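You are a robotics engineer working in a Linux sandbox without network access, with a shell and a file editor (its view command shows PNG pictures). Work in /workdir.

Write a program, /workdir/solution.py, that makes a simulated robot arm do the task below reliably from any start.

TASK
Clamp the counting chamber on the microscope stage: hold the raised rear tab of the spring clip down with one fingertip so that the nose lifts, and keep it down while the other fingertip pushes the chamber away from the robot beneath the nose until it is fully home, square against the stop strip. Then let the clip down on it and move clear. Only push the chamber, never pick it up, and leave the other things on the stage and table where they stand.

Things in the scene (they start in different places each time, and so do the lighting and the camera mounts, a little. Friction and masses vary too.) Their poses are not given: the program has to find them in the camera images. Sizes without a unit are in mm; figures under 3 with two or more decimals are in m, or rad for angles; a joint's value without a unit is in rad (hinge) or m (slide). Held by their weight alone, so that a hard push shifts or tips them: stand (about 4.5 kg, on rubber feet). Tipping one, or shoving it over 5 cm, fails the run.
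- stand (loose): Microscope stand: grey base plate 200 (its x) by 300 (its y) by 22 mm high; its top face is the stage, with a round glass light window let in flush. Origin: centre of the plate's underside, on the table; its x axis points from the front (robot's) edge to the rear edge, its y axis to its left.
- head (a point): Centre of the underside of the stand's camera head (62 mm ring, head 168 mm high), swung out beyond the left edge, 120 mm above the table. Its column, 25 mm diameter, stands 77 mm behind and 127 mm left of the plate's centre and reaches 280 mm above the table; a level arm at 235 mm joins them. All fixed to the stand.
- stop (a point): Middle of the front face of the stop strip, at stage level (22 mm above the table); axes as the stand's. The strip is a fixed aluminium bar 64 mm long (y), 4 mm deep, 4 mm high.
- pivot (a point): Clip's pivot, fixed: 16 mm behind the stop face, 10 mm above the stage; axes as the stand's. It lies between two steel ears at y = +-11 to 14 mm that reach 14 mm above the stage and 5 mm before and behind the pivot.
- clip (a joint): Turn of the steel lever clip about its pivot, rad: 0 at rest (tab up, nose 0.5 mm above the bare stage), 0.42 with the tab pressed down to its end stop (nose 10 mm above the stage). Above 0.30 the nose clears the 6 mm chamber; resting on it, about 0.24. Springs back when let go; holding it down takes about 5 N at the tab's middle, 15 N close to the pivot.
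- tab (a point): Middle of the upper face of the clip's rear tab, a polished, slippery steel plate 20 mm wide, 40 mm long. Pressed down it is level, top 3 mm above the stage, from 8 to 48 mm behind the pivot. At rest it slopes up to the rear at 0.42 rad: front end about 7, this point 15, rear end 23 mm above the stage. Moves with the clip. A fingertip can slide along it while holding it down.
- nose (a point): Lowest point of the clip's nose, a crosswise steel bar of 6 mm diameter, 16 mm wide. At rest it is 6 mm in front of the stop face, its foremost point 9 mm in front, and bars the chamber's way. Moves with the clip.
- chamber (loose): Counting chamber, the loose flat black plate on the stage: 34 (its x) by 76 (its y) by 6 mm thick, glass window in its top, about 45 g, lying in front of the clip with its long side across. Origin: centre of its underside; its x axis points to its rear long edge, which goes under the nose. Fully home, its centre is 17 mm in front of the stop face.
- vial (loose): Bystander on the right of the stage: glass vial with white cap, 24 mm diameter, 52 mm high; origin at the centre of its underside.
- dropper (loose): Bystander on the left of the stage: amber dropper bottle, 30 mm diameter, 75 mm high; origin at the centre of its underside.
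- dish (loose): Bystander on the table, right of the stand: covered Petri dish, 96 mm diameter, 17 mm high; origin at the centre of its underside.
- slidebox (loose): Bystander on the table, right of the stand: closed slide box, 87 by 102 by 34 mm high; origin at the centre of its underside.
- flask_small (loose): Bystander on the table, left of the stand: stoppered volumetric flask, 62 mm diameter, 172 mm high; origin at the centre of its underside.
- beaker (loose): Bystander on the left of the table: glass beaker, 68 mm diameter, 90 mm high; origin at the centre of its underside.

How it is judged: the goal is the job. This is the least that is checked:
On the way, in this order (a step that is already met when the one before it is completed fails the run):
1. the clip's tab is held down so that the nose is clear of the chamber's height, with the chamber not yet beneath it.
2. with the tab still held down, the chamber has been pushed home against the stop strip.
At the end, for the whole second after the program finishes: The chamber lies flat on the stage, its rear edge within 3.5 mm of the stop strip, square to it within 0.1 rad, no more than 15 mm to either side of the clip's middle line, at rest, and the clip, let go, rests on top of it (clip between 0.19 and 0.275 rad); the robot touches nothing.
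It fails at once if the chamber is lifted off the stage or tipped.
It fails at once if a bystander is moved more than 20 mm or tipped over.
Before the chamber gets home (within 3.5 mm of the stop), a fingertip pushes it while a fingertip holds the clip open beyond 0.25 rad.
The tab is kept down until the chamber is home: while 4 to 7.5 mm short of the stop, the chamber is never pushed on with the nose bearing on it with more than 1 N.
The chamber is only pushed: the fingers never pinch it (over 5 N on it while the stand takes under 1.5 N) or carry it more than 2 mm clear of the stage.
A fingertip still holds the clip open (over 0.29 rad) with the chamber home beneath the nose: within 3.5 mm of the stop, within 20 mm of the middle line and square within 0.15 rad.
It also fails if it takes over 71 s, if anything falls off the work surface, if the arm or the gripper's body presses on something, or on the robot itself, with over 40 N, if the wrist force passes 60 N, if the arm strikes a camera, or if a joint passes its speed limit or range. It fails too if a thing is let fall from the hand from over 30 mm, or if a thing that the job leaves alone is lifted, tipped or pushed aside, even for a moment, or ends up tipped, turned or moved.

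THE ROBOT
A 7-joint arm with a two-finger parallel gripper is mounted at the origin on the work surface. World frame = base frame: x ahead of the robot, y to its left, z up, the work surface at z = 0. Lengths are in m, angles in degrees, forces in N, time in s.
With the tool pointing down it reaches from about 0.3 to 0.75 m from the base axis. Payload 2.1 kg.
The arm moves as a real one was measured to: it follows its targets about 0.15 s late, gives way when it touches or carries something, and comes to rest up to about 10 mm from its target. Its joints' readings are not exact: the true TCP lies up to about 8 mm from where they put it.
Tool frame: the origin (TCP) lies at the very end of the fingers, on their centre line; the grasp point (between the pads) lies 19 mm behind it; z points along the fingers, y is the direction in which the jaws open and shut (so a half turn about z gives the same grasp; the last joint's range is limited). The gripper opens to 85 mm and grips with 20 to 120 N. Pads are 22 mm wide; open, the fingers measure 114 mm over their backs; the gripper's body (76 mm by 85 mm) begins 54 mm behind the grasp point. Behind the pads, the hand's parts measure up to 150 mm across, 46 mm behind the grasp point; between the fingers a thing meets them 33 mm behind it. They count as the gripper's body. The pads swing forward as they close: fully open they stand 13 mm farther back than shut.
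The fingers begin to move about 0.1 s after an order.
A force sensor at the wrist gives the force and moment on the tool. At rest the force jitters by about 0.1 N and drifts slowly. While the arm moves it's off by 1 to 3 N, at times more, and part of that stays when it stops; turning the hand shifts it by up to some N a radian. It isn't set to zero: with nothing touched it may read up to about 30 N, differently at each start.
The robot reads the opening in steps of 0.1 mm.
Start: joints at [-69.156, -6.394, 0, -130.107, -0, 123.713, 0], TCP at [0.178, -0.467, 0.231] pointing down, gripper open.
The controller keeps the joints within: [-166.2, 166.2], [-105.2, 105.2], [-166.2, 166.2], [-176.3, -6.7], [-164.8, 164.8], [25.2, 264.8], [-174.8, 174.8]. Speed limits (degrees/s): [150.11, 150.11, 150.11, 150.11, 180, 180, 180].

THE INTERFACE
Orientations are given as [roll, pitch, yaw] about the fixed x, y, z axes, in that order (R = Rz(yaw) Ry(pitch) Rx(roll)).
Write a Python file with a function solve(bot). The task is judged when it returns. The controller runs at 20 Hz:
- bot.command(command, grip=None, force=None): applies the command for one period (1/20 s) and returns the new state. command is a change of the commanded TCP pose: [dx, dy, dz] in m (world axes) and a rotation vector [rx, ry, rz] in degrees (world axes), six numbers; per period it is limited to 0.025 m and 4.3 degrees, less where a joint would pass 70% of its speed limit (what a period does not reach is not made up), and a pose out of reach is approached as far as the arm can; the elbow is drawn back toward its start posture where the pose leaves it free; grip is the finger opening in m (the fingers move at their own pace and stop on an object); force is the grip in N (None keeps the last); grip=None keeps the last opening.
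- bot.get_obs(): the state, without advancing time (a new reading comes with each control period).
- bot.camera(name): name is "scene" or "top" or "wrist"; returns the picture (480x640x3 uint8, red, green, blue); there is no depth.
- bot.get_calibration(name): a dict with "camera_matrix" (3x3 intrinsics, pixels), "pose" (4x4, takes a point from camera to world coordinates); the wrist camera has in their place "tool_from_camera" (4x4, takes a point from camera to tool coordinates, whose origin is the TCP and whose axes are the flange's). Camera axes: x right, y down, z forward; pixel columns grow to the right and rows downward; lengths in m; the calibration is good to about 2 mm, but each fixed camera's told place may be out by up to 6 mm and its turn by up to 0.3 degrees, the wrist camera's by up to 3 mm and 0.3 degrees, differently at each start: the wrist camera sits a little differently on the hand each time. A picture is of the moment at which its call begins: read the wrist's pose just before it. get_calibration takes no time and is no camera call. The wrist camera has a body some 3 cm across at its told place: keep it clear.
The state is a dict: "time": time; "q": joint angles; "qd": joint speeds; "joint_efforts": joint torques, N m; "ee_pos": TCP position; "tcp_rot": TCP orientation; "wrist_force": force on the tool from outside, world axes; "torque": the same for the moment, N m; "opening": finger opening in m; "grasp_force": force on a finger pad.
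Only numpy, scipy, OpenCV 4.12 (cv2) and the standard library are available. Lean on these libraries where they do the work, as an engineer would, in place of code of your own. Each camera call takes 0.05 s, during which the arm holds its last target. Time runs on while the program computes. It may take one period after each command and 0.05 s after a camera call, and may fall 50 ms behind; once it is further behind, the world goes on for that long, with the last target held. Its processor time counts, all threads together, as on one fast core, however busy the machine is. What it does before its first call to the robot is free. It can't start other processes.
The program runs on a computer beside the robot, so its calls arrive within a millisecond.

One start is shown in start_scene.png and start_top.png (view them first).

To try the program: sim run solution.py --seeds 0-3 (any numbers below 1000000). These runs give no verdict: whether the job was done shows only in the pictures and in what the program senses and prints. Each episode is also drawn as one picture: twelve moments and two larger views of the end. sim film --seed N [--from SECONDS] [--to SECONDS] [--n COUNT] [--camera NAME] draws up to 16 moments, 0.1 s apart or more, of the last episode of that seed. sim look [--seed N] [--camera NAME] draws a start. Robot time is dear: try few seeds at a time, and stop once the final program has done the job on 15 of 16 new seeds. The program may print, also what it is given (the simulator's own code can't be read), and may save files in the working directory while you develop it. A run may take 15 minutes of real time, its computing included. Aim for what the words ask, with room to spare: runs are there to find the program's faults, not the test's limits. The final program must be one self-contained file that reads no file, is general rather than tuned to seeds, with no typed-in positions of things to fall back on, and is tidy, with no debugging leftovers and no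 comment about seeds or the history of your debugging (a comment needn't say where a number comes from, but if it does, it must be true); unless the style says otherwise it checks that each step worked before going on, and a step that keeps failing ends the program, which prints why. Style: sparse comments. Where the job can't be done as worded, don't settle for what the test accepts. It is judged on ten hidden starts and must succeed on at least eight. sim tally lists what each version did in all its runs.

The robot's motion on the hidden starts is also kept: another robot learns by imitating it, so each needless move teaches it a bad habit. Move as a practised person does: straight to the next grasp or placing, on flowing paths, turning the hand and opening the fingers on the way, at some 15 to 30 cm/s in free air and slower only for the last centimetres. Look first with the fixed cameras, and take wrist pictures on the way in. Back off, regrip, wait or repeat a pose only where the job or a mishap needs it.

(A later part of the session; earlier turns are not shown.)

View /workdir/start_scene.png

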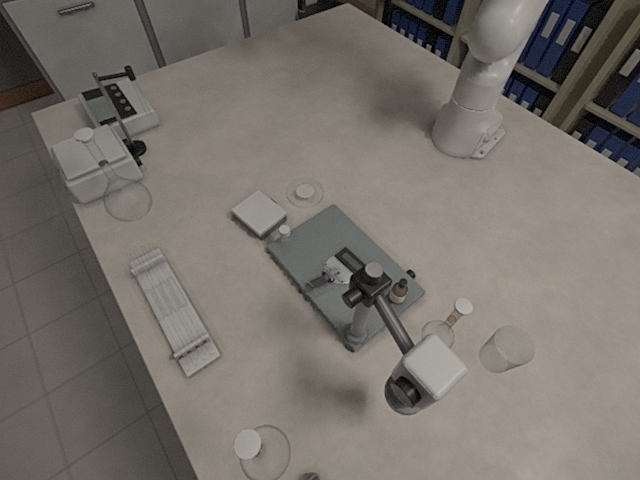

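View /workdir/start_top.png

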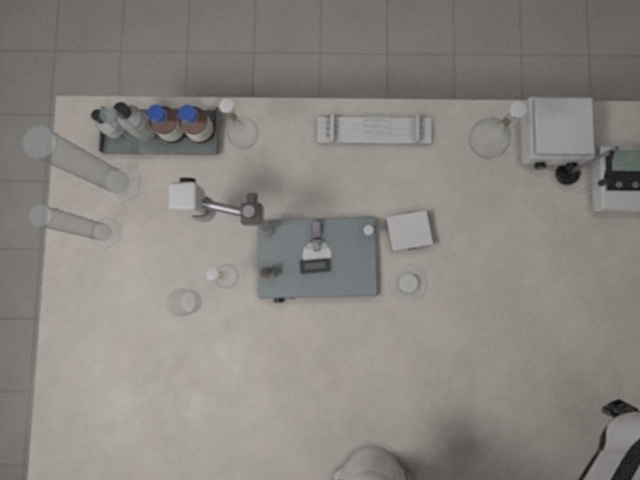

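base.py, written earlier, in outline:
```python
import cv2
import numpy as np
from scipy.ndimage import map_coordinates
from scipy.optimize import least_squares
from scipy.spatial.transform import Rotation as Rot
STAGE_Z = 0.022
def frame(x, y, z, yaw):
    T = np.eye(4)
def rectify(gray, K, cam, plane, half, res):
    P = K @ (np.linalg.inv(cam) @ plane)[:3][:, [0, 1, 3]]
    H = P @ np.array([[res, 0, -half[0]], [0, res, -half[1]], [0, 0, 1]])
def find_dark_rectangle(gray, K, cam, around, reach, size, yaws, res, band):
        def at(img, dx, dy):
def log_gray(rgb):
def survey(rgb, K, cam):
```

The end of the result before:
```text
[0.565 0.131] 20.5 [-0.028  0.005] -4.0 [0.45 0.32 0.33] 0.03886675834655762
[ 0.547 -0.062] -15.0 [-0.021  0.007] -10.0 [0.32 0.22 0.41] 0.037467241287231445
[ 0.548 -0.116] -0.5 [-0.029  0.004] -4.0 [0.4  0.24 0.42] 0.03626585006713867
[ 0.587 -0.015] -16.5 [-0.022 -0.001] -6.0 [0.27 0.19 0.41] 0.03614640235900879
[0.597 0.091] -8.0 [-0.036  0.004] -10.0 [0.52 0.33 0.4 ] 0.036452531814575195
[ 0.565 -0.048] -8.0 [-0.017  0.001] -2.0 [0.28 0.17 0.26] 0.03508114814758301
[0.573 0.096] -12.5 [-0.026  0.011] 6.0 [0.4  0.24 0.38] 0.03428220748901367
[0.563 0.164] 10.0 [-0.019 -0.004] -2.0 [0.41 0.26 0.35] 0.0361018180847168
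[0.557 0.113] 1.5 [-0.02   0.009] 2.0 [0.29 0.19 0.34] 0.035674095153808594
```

```bash
cd /workdir; cat base.py > ex.py; cat >> ex.py <<'E'
import pickle
def solve(bot):
    c=bot.get_calibration("top"); top=bot.camera("top")
    stand,ch,_=survey(top,c["camera_matrix"],c["pose"])
    o=bot.get_obs(); S={'p':o['ee_pos'].copy(),'R':Rot.from_euler('xyz',o['tcp_rot'],degrees=True)}
    log=[];pics=[]
    def snap(): pics.append((bot.get_obs(),bot.camera("wrist")))
    def step(p,R):
        o=bot.command(np.r_[p-S['p'],(R*S['R'].inv()).as_rotvec(degrees=True)]);S['p']=p;S['R']=R
        log.append((p.copy(),R.as_quat(),o));return o
    def go(p,R,T,every=0):
        p0,R0=S['p'],S['R'];n=int(T*20);w=(R*R0.inv()).as_rotvec()
        for i in range(1,n+1):
            s=i/n;s=s*s*(3-2*s);step(p0+(p-p0)*s,Rot.from_rotvec(w*s)*R0)
            if every and i%every==0:snap()
    def hold(T): go(S['p'],S['R'],T)
    def pose(x,z,tilt):
        R=Rot.from_euler('ZYZ',[yaw_of(stand),-np.radians(tilt),-np.pi/2])*Rot.from_euler('x',np.pi)
        tip=(stand@[x,0,z,1])[:3]
        return tip-R.apply([0,0.0425,-0.013]),R
    snap()
    go(*pose(-0.06,0.09,12),3,10);hold(.6);snap()
    go(*pose(-0.075,0.04,12),.8,8);hold(.6);snap()
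    go(*pose(-0.08,0.02,12),.6);hold(.6);snap()
    f0=bot.get_obs()['wrist_force']
    for i in range(90):
        o=step(S['p']-[0,0,0.0005],S['R'])
        if o['wrist_force'][2]-f0[2]>8:break
    hold(.4);snap()
    go(S['p']+[0,0,.012],S['R'],1.5);hold(.4);snap()
    go(*pose(-0.05,0.04,0),1.);hold(.6);snap()
    pickle.dump(dict(log=log,pics=pics,stand=stand,ch=ch,cal=bot.get_calibration("wrist"),top=top,topcal=c),open('d/ex_%d.pkl'%int(stand[1,3]*1000),'wb'))
E
sim run ex.py --seeds 1-2; ls d
```

```text
seed 1: ran (14.75 s)
  peaks (forces smoothed over 0.04 s; joint_speed as a share of its limit): {'wrist_N': 12.24, 'joint_speed': 0.32}
seed 2: ran (14.75 s)
  peaks (forces smoothed over 0.04 s; joint_speed as a share of its limit): {'wrist_N': 9.97, 'joint_speed': 0.31}
seed 1 drawn, picture: /workdir/pics/film_3_1.png
seed 2 drawn, picture: /workdir/pics/film_3_2.png
2 run
ex_-66.pkl
ex_148.pkl
```

```bash
cd /workdir; cat > t2.py <<'E'
from base import *
import pickle
np.set_printoptions(precision=1,suppress=True,linewidth=200)
for k,f in enumerate(['d/ex_148.pkl','d/ex_-66.pkl']):
    D=pickle.load(open(f,'rb'));P=D['pics'];print(len(P),D['cal']['tool_from_camera'][:3,3]*1000,D['cal']['camera_matrix'])
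    I=[P[i][1][...,::-1] for i in (5,7,10,12)]
    cv2.imwrite(f'm{k}.png',np.vstack([np.hstack(I[:2]),np.hstack(I[2:])]))
    f0=D['log'][0][2]['wrist_force']
    for p,q,o in D['log'][::3 if k==0 else 6]:
        print('%.2f'%o['time'],p*1000,(o['ee_pos']-p)*1000,(Rot.from_euler('xyz',o['tcp_rot'],degrees=True)*Rot.from_quat(q).inv()).as_rotvec(degrees=True),o['wrist_force']-f0,o['opening'])
E
python3 t2.py
```

View /workdir/m0.png

View /workdir/m1.png

View /workdir/pics/film_3_1.png

```text
15 [ -76.    10.6 -142.9] [[420.9   0.  313.9]
 [  0.  420.9 232.2]
 [  0.    0.    1. ]]
0.15 [ 178.1 -466.5  231.2] [-0.3 -0.5  0.1] [-0.  0. -0.] [0. 0. 0.] 0.085386
0.30 [ 182.6 -459.2  229.7] [-4.7 -7.6  1.4] [-0.   0.2  0. ] [-0.3 -0.2  0.3] 0.085386
0.45 [ 191.8 -444.   226.6] [-10.7 -18.2   1.3] [0.2 0.6 0.5] [-0.9 -0.5  0.3] 0.085386
0.60 [ 205.3 -421.8  222.1] [-14.2 -26.7  -0.3] [0.8 1.4 1.1] [-0.3 -0.4 -0.2] 0.085386
0.80 [ 222.4 -393.5  216.4] [-14.9 -27.1   1.1] [1.4 2.  1.4] [-0.3 -0.8  0.2] 0.085386
0.95 [ 242.8 -360.   209.7] [-21.  -35.3   3.9] [1.6 2.2 1.5] [-0.5 -0.7  0.1] 0.085386
1.10 [ 265.7 -322.2  202. ] [-21.3 -37.9   3.9] [1.8 2.5 1.7] [-1.2 -0.3 -0.2] 0.085386
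1.30 [ 290.6 -281.1  193.7] [-16.7 -29.3   2.4] [1.5 2.7 2. ] [0.5 1.  0.8] 0.085386
1.45 [ 317.1 -237.6  184.9] [-26.4 -42.2   5.7] [1.3 2.7 1.8] [ 0.2 -0.4 -0.2] 0.085386
1.60 [ 344.4 -192.5  175.8] [-26.6 -43.    5.9] [1.2 2.9 2. ] [-0.8  1.4 -1.4] 0.085386
1.80 [ 372.2 -146.8  166.6] [-17.9 -25.5   3.2] [0.8 2.7 2.2] [0.5 2.9 0.7] 0.085386
1.95 [ 399.7 -101.4  157.4] [-28.8 -39.7   7.5] [0.1 2.7 2. ] [ 0.3 -0.5 -0.6] 0.085386
2.10 [426.5 -57.2 148.5] [-33.3 -43.9  12.2] [-0.5  2.2  1.9] [-0.  -0.3  0.2] 0.085386
2.25 [452.  -15.2 140. ] [-35.2 -39.3  12.3] [-1.2  1.9  2. ] [ 1.3  1.  -0.7] 0.085386
2.45 [475.7  23.8 132.2] [-30.9 -29.5  10.4] [-0.5  1.2  1.5] [-0.6 -0.8  0.1] 0.085386
2.60 [496.9  58.8 125.1] [-32.4 -37.   11.9] [-0.6  1.2  1.2] [-0.7 -0.2  0.6] 0.085386
2.75 [515.2  88.9 119. ] [-29.8 -30.5  11.7] [-0.7  1.2  1.3] [-0.2  0.2  1.3] 0.085386
2.95 [530.  113.3 114.1] [-22.1 -16.5   7.7] [-0.5  1.1  1.2] [-0.8  0.8  0.1] 0.085386
3.10 [540.7 130.9 110.5] [-20.8 -19.    6.3] [-0.3  1.2  0.9] [-0.1 -0.6 -0.3] 0.085386
3.25 [546.8 140.9 108.5] [-16.1 -11.8   5.1] [-0.2  1.2  0.8] [ 0.3  1.  -0.6] 0.085386
3.45 [548.  142.9 108.1] [-9.4 -1.4  1. ] [-0.   1.3  0.7] [-0.   0.6  0.2] 0.085386
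3.60 [548.  142.9 108.1] [-7.4 -2.2 -0.2] [-0.1  1.3  0.5] [-0.1 -0.1 -0.5] 0.085386
3.75 [548.  142.9 108.1] [-6.8 -3.3 -0.6] [-0.3  1.3  0.5] [0.1 0.  0. ] 0.085386
3.90 [548.  142.9 108.1] [-6.6 -3.3 -1.1] [-0.5  1.3  0.5] [-0.4  0.2 -0.1] 0.085386
4.10 [547.8 142.8 107.6] [-5.9 -3.7 -1. ] [-0.7  1.2  0.6] [-0.4  0.2 -0.1] 0.085386
4.25 [545.8 142.1 100.3] [-3.8 -3.4  5.8] [-0.9  1.2  0.6] [-0.3 -0.1 -0. ] 0.085386
4.40 [542.2 140.8  87.8] [-1.6 -2.9 14.5] [-1.   1.3  0.6] [-0.1  0.3  1.4] 0.085386
4.60 [538.4 139.3  73.9] [-3.7 -2.5 11.2] [-0.7  1.6  0.4] [ 0.1 -0.3  0.2] 0.085386
4.75 [535.2 138.1  62.7] [-3.2 -1.8 11. ] [-0.4  1.7  0.3] [0.2 0.1 0.5] 0.085386
4.90 [533.9 137.6  58.1] [-5.  -2.1  4.7] [-0.2  1.8  0.2] [-0.4 -0.  -0.2] 0.085386
5.10 [533.9 137.6  58.1] [-5.4 -2.1 -1.2] [-0.2  1.6  0.2] [-0.2  0.2 -0.3] 0.085386
5.25 [533.9 137.6  58.1] [-4.8 -2.  -1.2] [-0.3  1.5  0.3] [-0.2  0.2  0.1] 0.085386
5.40 [533.9 137.6  58.1] [-4.7 -2.3 -1.4] [-0.4  1.4  0.3] [-0.2 -0.   0.1] 0.085386
5.55 [533.9 137.6  58.1] [-4.5 -2.6 -1.7] [-0.5  1.4  0.3] [-0.1  0.   0.3] 0.085386
5.75 [533.2 137.4  55. ] [-3.7 -2.7  1.2] [-0.7  1.3  0.4] [-0.2  0.3  0.2] 0.085386
5.90 [531.6 136.8  48.1] [-2.5 -2.7  7.3] [-0.8  1.3  0.4] [-0.2  0.2  0.4] 0.085386
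6.05 [530.  136.2  41.2] [-3.5 -3.   8.9] [-0.9  1.4  0.3] [ 0.1 -0.3  0.8] 0.085386
6.20 [529.2 135.9  38.1] [-5.  -3.2  4.1] [-0.8  1.5  0.3] [-0.5  0.4  0.1] 0.085386
6.35 [529.2 135.9  38.1] [-5.2 -3.2 -0.5] [-0.7  1.4  0.2] [-0.4 -0.1 -0.4] 0.085386
6.50 [529.2 135.9  38.1] [-4.8 -2.9 -0.7] [-0.6  1.4  0. ] [-0.1 -0.1  0.1] 0.085386
6.65 [529.2 135.9  38.1] [-4.7 -2.6 -0.7] [-0.6  1.3 -0.2] [-0.2 -0.   0.1] 0.085386
6.80 [529.2 135.9  38.1] [-4.7 -2.6 -0.8] [-0.6  1.3 -0.2] [-0.2  0.1 -0. ] 0.085386
7.00 [529.2 135.9  36.6] [-4.7 -2.6  0.6] [-0.6  1.4 -0.3] [-0.1  0.1  0.2] 0.085386
7.15 [529.2 135.9  35.1] [-4.7 -2.7  2. ] [-0.6  1.4 -0.3] [-0.2  0.1  0.2] 0.085386
7.30 [529.2 135.9  33.6] [-4.9 -2.8  2.9] [-0.6  1.4 -0.3] [-0.2 -0.2  0.1] 0.085386
7.45 [529.2 135.9  32.1] [-5.1 -2.8  2.9] [-0.6  1.4 -0.3] [-0.1  0.   0.4] 0.085386
7.60 [529.2 135.9  30.6] [-5.3 -2.8  2.6] [-0.6  1.4 -0.3] [-0.2  0.   0.1] 0.085386
7.75 [529.2 135.9  29.1] [-5.4 -2.7  2.6] [-0.6  1.4 -0.3] [-0.2 -0.3  0.4] 0.085386
7.90 [529.2 135.9  27.6] [-5.5 -2.7  2.7] [-0.6  1.4 -0.3] [-0.2 -0.   0.3] 0.085386
8.05 [529.2 135.9  26.1] [-5.7 -2.7  2.8] [-0.5  1.4 -0.3] [-0.3  0.2  0.1] 0.085386
8.20 [529.2 135.9  24.6] [-5.8 -2.7  2.8] [-0.5  1.4 -0.3] [-0.1  0.3  0. ] 0.085386
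8.35 [529.2 135.9  23.1] [-6.  -2.7  2.8] [-0.5  1.4 -0.3] [-0.3 -0.   0.2] 0.085386
8.50 [529.2 135.9  21.6] [-6.1 -2.8  2.8] [-0.5  1.4 -0.3] [-0.1  0.   0.2] 0.085386
8.65 [529.2 135.9  20.1] [-6.3 -2.7  2.9] [-0.5  1.4 -0.3] [-0.3  0.1  0.2] 0.085386
8.80 [529.2 135.9  18.6] [-6.3 -2.7  3.4] [-0.5  1.4 -0.3] [-1.9 -0.4  4.2] 0.085386
8.95 [529.2 135.9  17.1] [-6.3 -2.8  4.8] [-0.5  1.4 -0.3] [-1.8 -0.3  5. ] 0.085386
9.10 [529.2 135.9  15.6] [-6.4 -2.7  6.3] [-0.5  1.4 -0.3] [-1.8 -0.3  5.7] 0.085386
9.25 [529.2 135.9  14.1] [-6.4 -2.7  7.7] [-0.5  1.4 -0.3] [-1.8 -0.3  6.5] 0.085386
9.40 [529.2 135.9  12.6] [-6.4 -2.8  9.1] [-0.5  1.4 -0.3] [-2.4 -0.4  8.2] 0.085386
9.55 [529.2 135.9  12.6] [-6.4 -2.7  9.1] [-0.5  1.4 -0.3] [-2.6 -0.5  9.4] 0.085386
9.70 [529.2 135.9  12.6] [-6.4 -2.7  9.1] [-0.5  1.4 -0.3] [-2.9 -0.6  9.9] 0.085386
9.90 [529.2 135.9  12.7] [-6.4 -2.7  9. ] [-0.5  1.4 -0.3] [-3.  -0.7 10.5] 0.085386
10.05 [529.2 135.9  13.2] [-6.4 -2.7  8.4] [-0.5  1.4 -0.3] [-3.2 -0.6 11. ] 0.085386
10.20 [529.2 135.9  14.3] [-6.4 -2.7  7.4] [-0.5  1.4 -0.3] [-3.3 -0.8 11.3] 0.085386
10.35 [529.2 135.9  15.7] [-6.4 -2.7  5.9] [-0.5  1.4 -0.3] [-3.6 -0.9 11.6] 0.085386
10.50 [529.2 135.9  17.4] [-6.4 -2.7  4.2] [-0.5  1.4 -0.3] [-3.8 -1.  11.9] 0.085386
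10.65 [529.2 135.9  19.2] [-6.3 -2.7  2.5] [-0.4  1.4 -0.3] [-4.1 -1.1 11.1] 0.085386
10.80 [529.2 135.9  21. ] [-6.3 -2.6  0.8] [-0.4  1.4 -0.3] [-4.2 -1.1  9.5] 0.085386
10.95 [529.2 135.9  22.5] [-6.2 -2.7 -0.7] [-0.4  1.4 -0.3] [-4. -1.  8.] 0.085386
11.10 [529.2 135.9  23.7] [-6.2 -2.6 -1.8] [-0.4  1.4 -0.3] [-3.9 -1.1  6.8] 0.085386
11.25 [529.2 135.9  24.5] [-6.1 -2.6 -2.4] [-0.4  1.4 -0.3] [-3.9 -1.1  5.8] 0.085386
11.40 [529.2 135.9  24.6] [-6.1 -2.6 -2.6] [-0.4  1.4 -0.3] [-3.8 -1.1  5.4] 0.085386
11.55 [529.2 135.9  24.6] [-6.1 -2.6 -2.6] [-0.4  1.4 -0.3] [-3.8 -1.1  5.4] 0.085386
11.70 [529.2 135.9  24.6] [-6.1 -2.6 -2.6] [-0.4  1.4 -0.3] [-3.9 -1.2  5.4] 0.085386
11.90 [530.  136.2  25.3] [-6.9 -2.9 -3.3] [-0.3  1.1 -0.3] [-3.9 -1.1  5.3] 0.085386
12.05 [533.4 137.4  28.4] [-9.4 -3.9 -5.8] [ 0.2 -0.5 -0.3] [-0.5 -0.3 -0.8] 0.085386
12.20 [538.5 139.4  33.2] [-7.1 -3.5 -5.2] [ 1.  -2.8 -0.1] [-0.6  0.2  0.1] 0.085386
12.35 [544.4 141.6  38.6] [-6.9 -3.3 -3.8] [ 1.3 -3.6  0.1] [ 0.2 -0.2 -0.6] 0.085386
12.50 [550.  143.6  43.7] [-7.1 -2.7 -0.6] [ 1.4 -3.7  0.4] [-0.6  0.1  0.9] 0.085386
12.65 [554.1 145.2  47.5] [-6.3 -1.8  1.6] [ 1.4 -3.1  0.6] [0.2 0.1 0.7] 0.085386
12.80 [555.7 145.8  49. ] [-3.7 -0.5  2.6] [ 1.2 -1.9  0.7] [0.3 0.  0.2] 0.085386
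12.95 [555.7 145.8  49. ] [-1.4  0.3  2.3] [ 0.9 -1.   0.7] [0.4 0.3 0.4] 0.085386
13.10 [555.7 145.8  49. ] [-1.5  0.   0.7] [ 0.8 -0.7  0.7] [-0.   0.2 -0. ] 0.085386
13.25 [555.7 145.8  49. ] [-1.6 -0.1  0.6] [ 0.7 -0.6  0.7] [0.  0.1 0.1] 0.085386
13.40 [555.7 145.8  49. ] [-1.5 -0.2  0.6] [ 0.7 -0.6  0.7] [-0.   0.   0.1] 0.085386
15 [ -76.    10.6 -142.9] [[420.9   0.  313.9]
 [  0.  420.9 232.2]
 [  0.    0.    1. ]]
0.15 [ 178.1 -466.6  231.1] [-0.3 -0.3  0.1] [0. 0. 0.] [0. 0. 0.] 0.085386
0.45 [ 191.3 -451.8  226.6] [-10.9 -11.9   2.4] [0.2 0.6 1.5] [-0.3 -0.7 -0.2] 0.085386
0.80 [ 221.1 -418.3  216.4] [-15.5 -17.8   1.2] [1.4 2.  3. ] [-0.3 -0.5  0.9] 0.085386
1.10 [ 263.1 -371.1  202. ] [-21.9 -25.3   4. ] [1.7 2.3 4. ] [ 0.1 -0.5  0.4] 0.085386
1.45 [ 313.  -315.   184.9] [-26.1 -28.3   5.3] [1.4 2.5 4.4] [-0.8 -0.7 -0.9] 0.085386
1.80 [ 366.5 -254.8  166.6] [-17.2 -16.3   2.6] [1.1 2.4 4.3] [ 0.9  1.4 -0.7] 0.085386
2.10 [ 419.3 -195.5  148.5] [-31.3 -27.4  10.9] [0.2 2.5 4.8] [ 0.1 -0.4 -0.4] 0.085386
2.45 [ 467.1 -141.8  132.2] [-27.6 -14.9   7.8] [0.4 1.7 3.7] [-0.9 -0.3 -0.5] 0.085386
2.75 [505.5 -98.6 119. ] [-27.4 -15.9   9.5] [0.1 1.6 3.3] [-0.1  0.8 -0.9] 0.085386
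3.10 [530.2 -70.8 110.5] [-19.6  -9.1   5.1] [0.2 1.5 2.1] [-0.1 -0.3 -0.3] 0.085386
3.45 [537.3 -62.9 108.1] [-8.9  2.   0.9] [0.3 1.3 0.8] [-0.2  0.3 -0.1] 0.085386
3.75 [537.3 -62.9 108.1] [-7.8 -0.4  0. ] [0.2 1.4 0.5] [-0.3 -0.3  0.2] 0.085386
4.10 [537.1 -62.8 107.6] [-7.4 -0.6  0.2] [-0.   1.4  0.6] [-0.2 -0.3  0.1] 0.085386
4.40 [531.3 -61.6  87.8] [-2.8 -1.4 15.1] [-0.   1.6  0.6] [-0.3 -0.3  0.7] 0.085386
4.75 [524.  -60.   62.7] [-3.4 -0.7 11.1] [0.4 1.8 0.4] [ 0.2 -0.3  0.3] 0.085386
5.10 [522.6 -59.7  58.1] [-5.6  0.  -1.3] [0.4 1.6 0.4] [-0.  -0.4 -0.5] 0.085386
5.40 [522.6 -59.7  58.1] [-5.  -0.4 -1.2] [0.1 1.5 0.5] [-0.3 -0.1  0.1] 0.085386
5.75 [521.9 -59.6  55. ] [-4.1 -1.   1.7] [-0.1  1.5  0.6] [-0.2 -0.3  0.2] 0.085386
6.05 [518.5 -58.9  41.2] [-4.2 -1.5  9.1] [-0.1  1.7  0.6] [-0.7 -0.   0.9] 0.085386
6.35 [517.7 -58.7  38.1] [-5.8 -0.7 -0.5] [0.  1.6 0.7] [-0.2  0.1 -0.2] 0.085386
6.65 [517.7 -58.7  38.1] [-5.2 -1.  -0.6] [-0.1  1.5  0.7] [-0.3 -0.4 -0.1] 0.085386
7.00 [517.7 -58.7  36.6] [-5.1 -1.3  0.8] [-0.3  1.5  0.8] [-0.1 -0.2  0.1] 0.085386
7.30 [517.7 -58.7  33.6] [-5.3 -1.6  3. ] [-0.4  1.5  0.8] [-0.2 -0.3  0.4] 0.085386
7.60 [517.7 -58.7  30.6] [-5.7 -1.3  2.5] [-0.3  1.5  0.6] [-0.1 -0.3  0.3] 0.085386
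7.90 [517.7 -58.7  27.6] [-5.9 -1.1  2.7] [-0.3  1.5  0.4] [-0.5 -0.5  0.1] 0.085386
8.20 [517.7 -58.7  24.6] [-6.1 -0.8  2.8] [-0.2  1.5  0.2] [-0.1 -0.3  0.3] 0.085386
8.50 [517.7 -58.7  21.6] [-6.4 -0.6  2.8] [-0.2  1.5  0.1] [ 0.  -0.5  0. ] 0.085386
8.80 [517.7 -58.7  18.6] [-6.6 -0.5  3.2] [-0.1  1.5 -0.1] [-1.9  0.1  4.2] 0.085386
9.10 [517.7 -58.7  15.6] [-6.6 -0.6  6.1] [-0.1  1.5 -0.3] [-2.2 -0.2  5.5] 0.085386
9.40 [517.7 -58.7  12.6] [-6.7 -0.6  9. ] [-0.1  1.5 -0.3] [-2.6 -0.1  8.6] 0.085386
9.70 [517.7 -58.7  12.6] [-6.7 -0.6  8.9] [-0.1  1.5 -0.3] [-3.1 -0.1  9.5] 0.085386
10.05 [517.7 -58.7  13.2] [-6.6 -0.6  8.3] [-0.1  1.5 -0.3] [-3.3 -0.2  9.6] 0.085386
10.35 [517.7 -58.7  15.7] [-6.6 -0.5  5.8] [-0.1  1.5 -0.3] [-3.6 -0.1  9.3] 0.085386
10.65 [517.7 -58.7  19.2] [-6.6 -0.5  2.3] [-0.1  1.5 -0.3] [-3.6 -0.2  9. ] 0.085386
10.95 [517.7 -58.7  22.5] [-6.5 -0.5 -0.9] [-0.   1.5 -0.3] [-3.7 -0.3  7.9] 0.085386
11.25 [517.7 -58.7  24.5] [-6.5 -0.5 -2.7] [-0.   1.5 -0.2] [-3.8 -0.2  5.5] 0.085386
11.55 [517.7 -58.7  24.6] [-6.4 -0.5 -2.8] [-0.   1.5 -0.2] [-3.7 -0.2  5.2] 0.085386
11.90 [518.5 -58.9  25.3] [-7.2 -0.3 -3.5] [-0.1  1.2 -0.2] [-3.8 -0.3  5.1] 0.085386
12.20 [527.5 -60.8  33.2] [-7.4 -0.6 -5.7] [-0.8 -2.9 -0.3] [-0.2 -0.6 -0. ] 0.085386
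12.50 [539.4 -63.3  43.7] [-6.7 -1.7 -1.8] [-1.5 -3.8 -0.3] [ 0.1 -1.1 -0.1] 0.085386
12.80 [545.4 -64.6  49. ] [-3.6 -2.4  2.9] [-1.4 -2.  -0.3] [0.2 0.1 0.4] 0.085386
13.10 [545.4 -64.6  49. ] [-1.5 -2.8  0.7] [-1.2 -0.7 -0.3] [-0.  -0.1 -0.1] 0.085386
13.40 [545.4 -64.6  49. ] [-1.6 -2.7  0.6] [-1.2 -0.7 -0.3] [-0.2 -0.4  0.1] 0.085386
```

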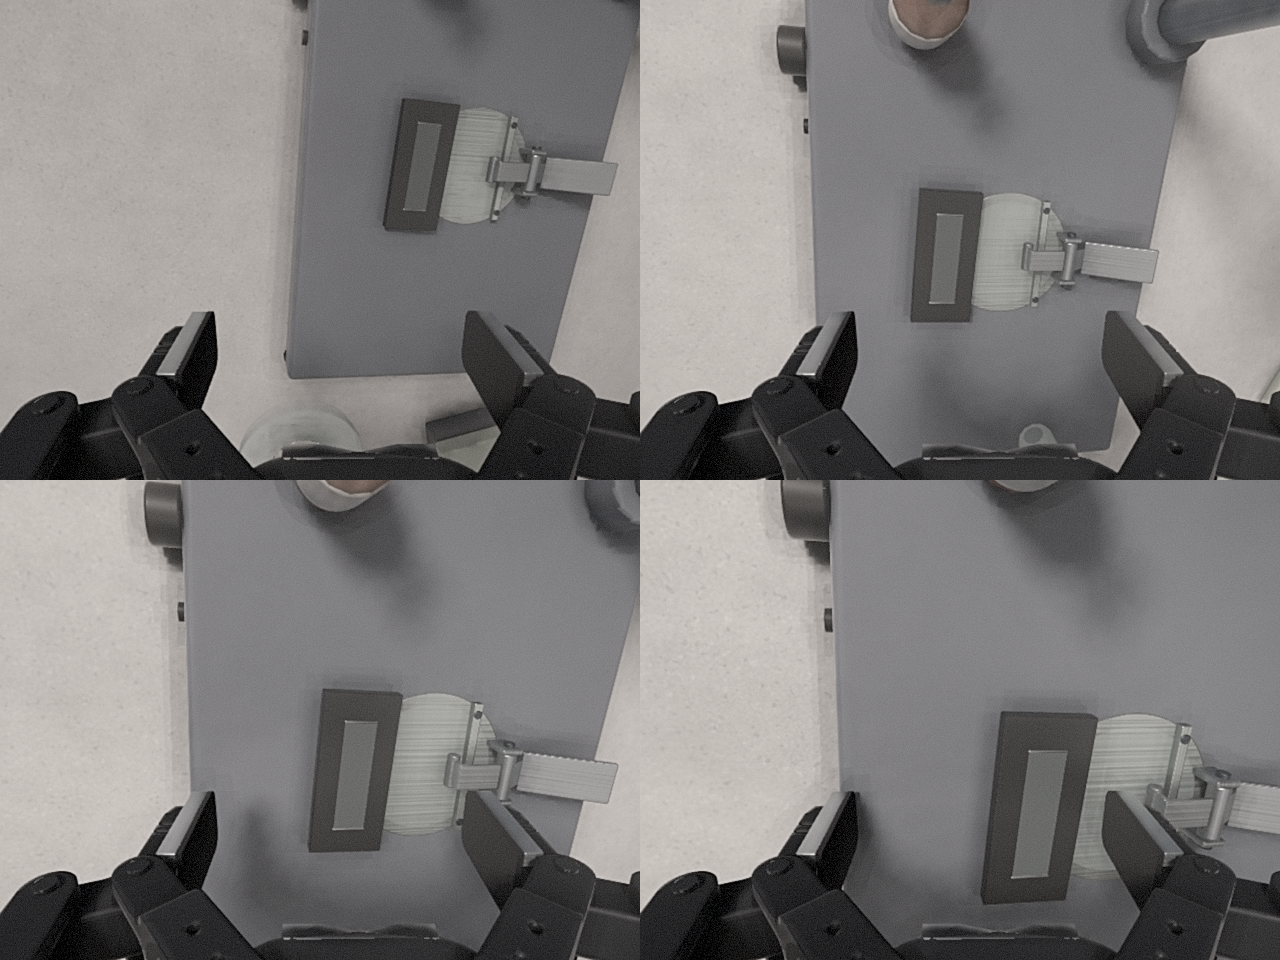

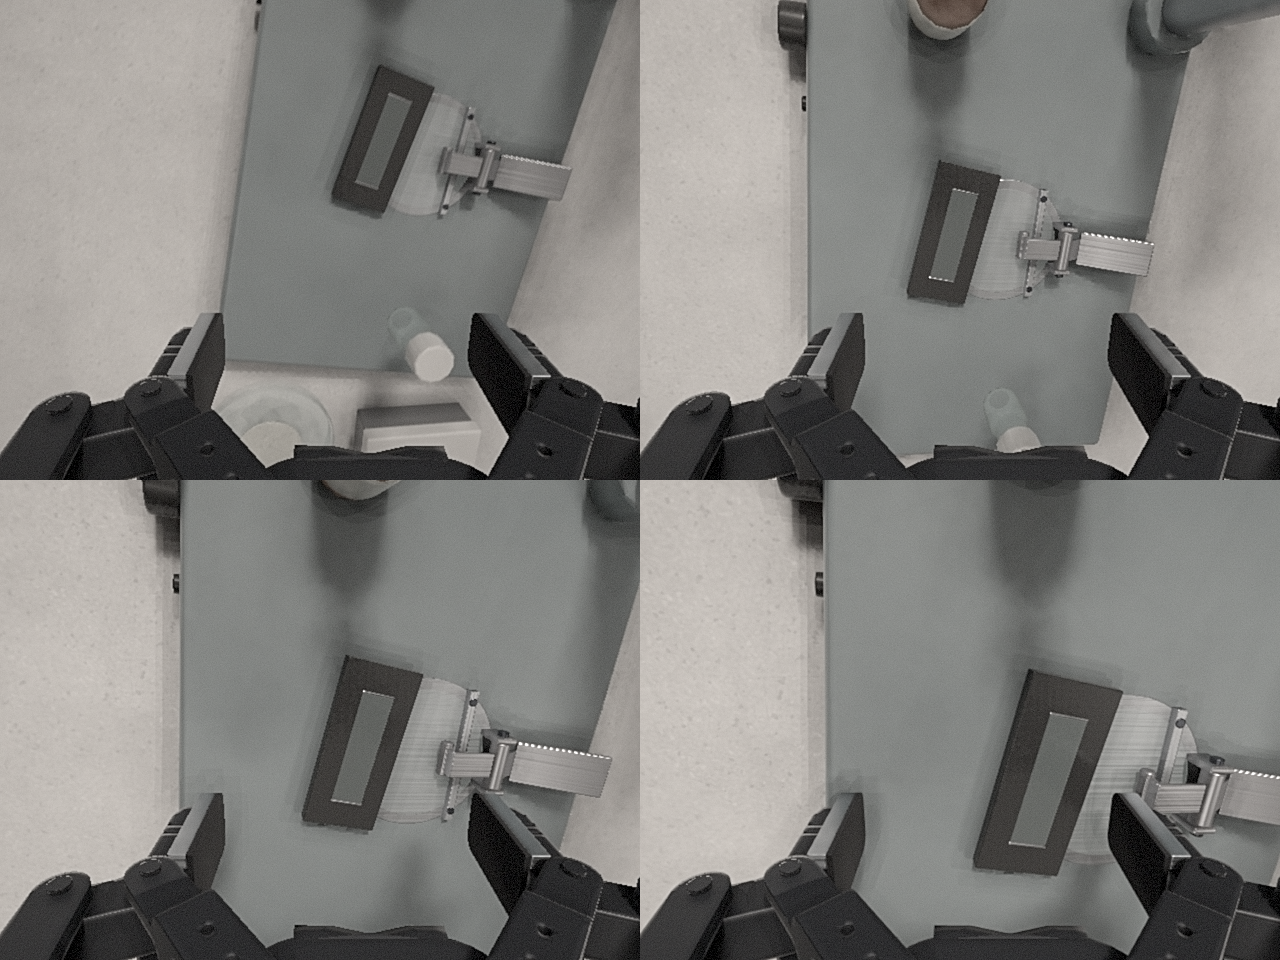

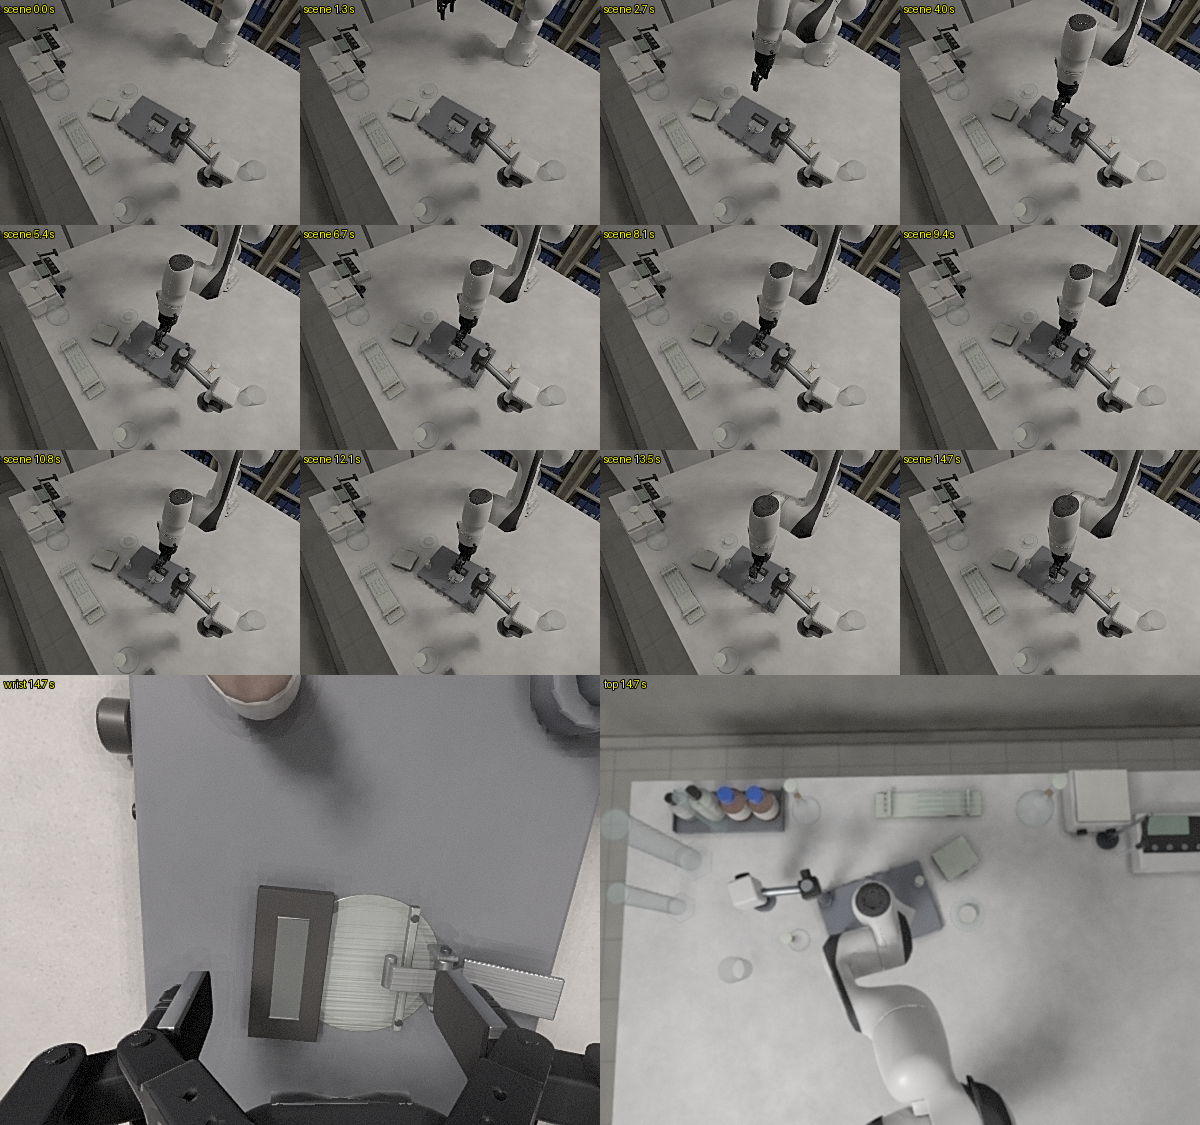

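```bash
cd /workdir; cat > t3.py <<'E'
from base import *
import pickle
rows=[];r2=[]
def tool(o):
    T=np.eye(4);T[:3,:3]=Rot.from_euler('xyz',o['tcp_rot'],degrees=True).as_matrix();T[:3,3]=o['ee_pos'];return T
for k,f in enumerate(['d/ex_148.pkl','d/ex_-66.pkl']):
    D=pickle.load(open(f,'rb'));P=D['pics'];K=D['cal']['camera_matrix'];M=D['cal']['tool_from_camera']
    im=P[0][1][...,::-1];im=(255*(im/255.)**.6).astype(np.uint8)
    big=cv2.resize(im,None,fx=6,fy=6,interpolation=cv2.INTER_CUBIC)
    for s in(-1,1):
      for x in(-.011,.011):
        for y in(.0427,.0492):
          for z in (-.013,-.0505):
            p=K@(np.linalg.inv(M)@[x,s*y,z,1])[:3];p=(p[:2]/p[2]+.5)*6
            cv2.circle(big,tuple(p.astype(int)),3,(0,0,255),-1)
    rows.append(np.hstack([big[300*6:420*6,130*6:250*6],big[300*6:420*6,450*6:570*6]]))
    r2.append(cv2.resize(P[9][1][170:370,280:620,::-1],None,fx=4,fy=4,interpolation=cv2.INTER_CUBIC))
cv2.imwrite('m0.png',np.vstack(rows));cv2.imwrite('m1.png',np.vstack(r2))
E
python3 t3.py
```

View /workdir/m0.png

View /workdir/m1.png

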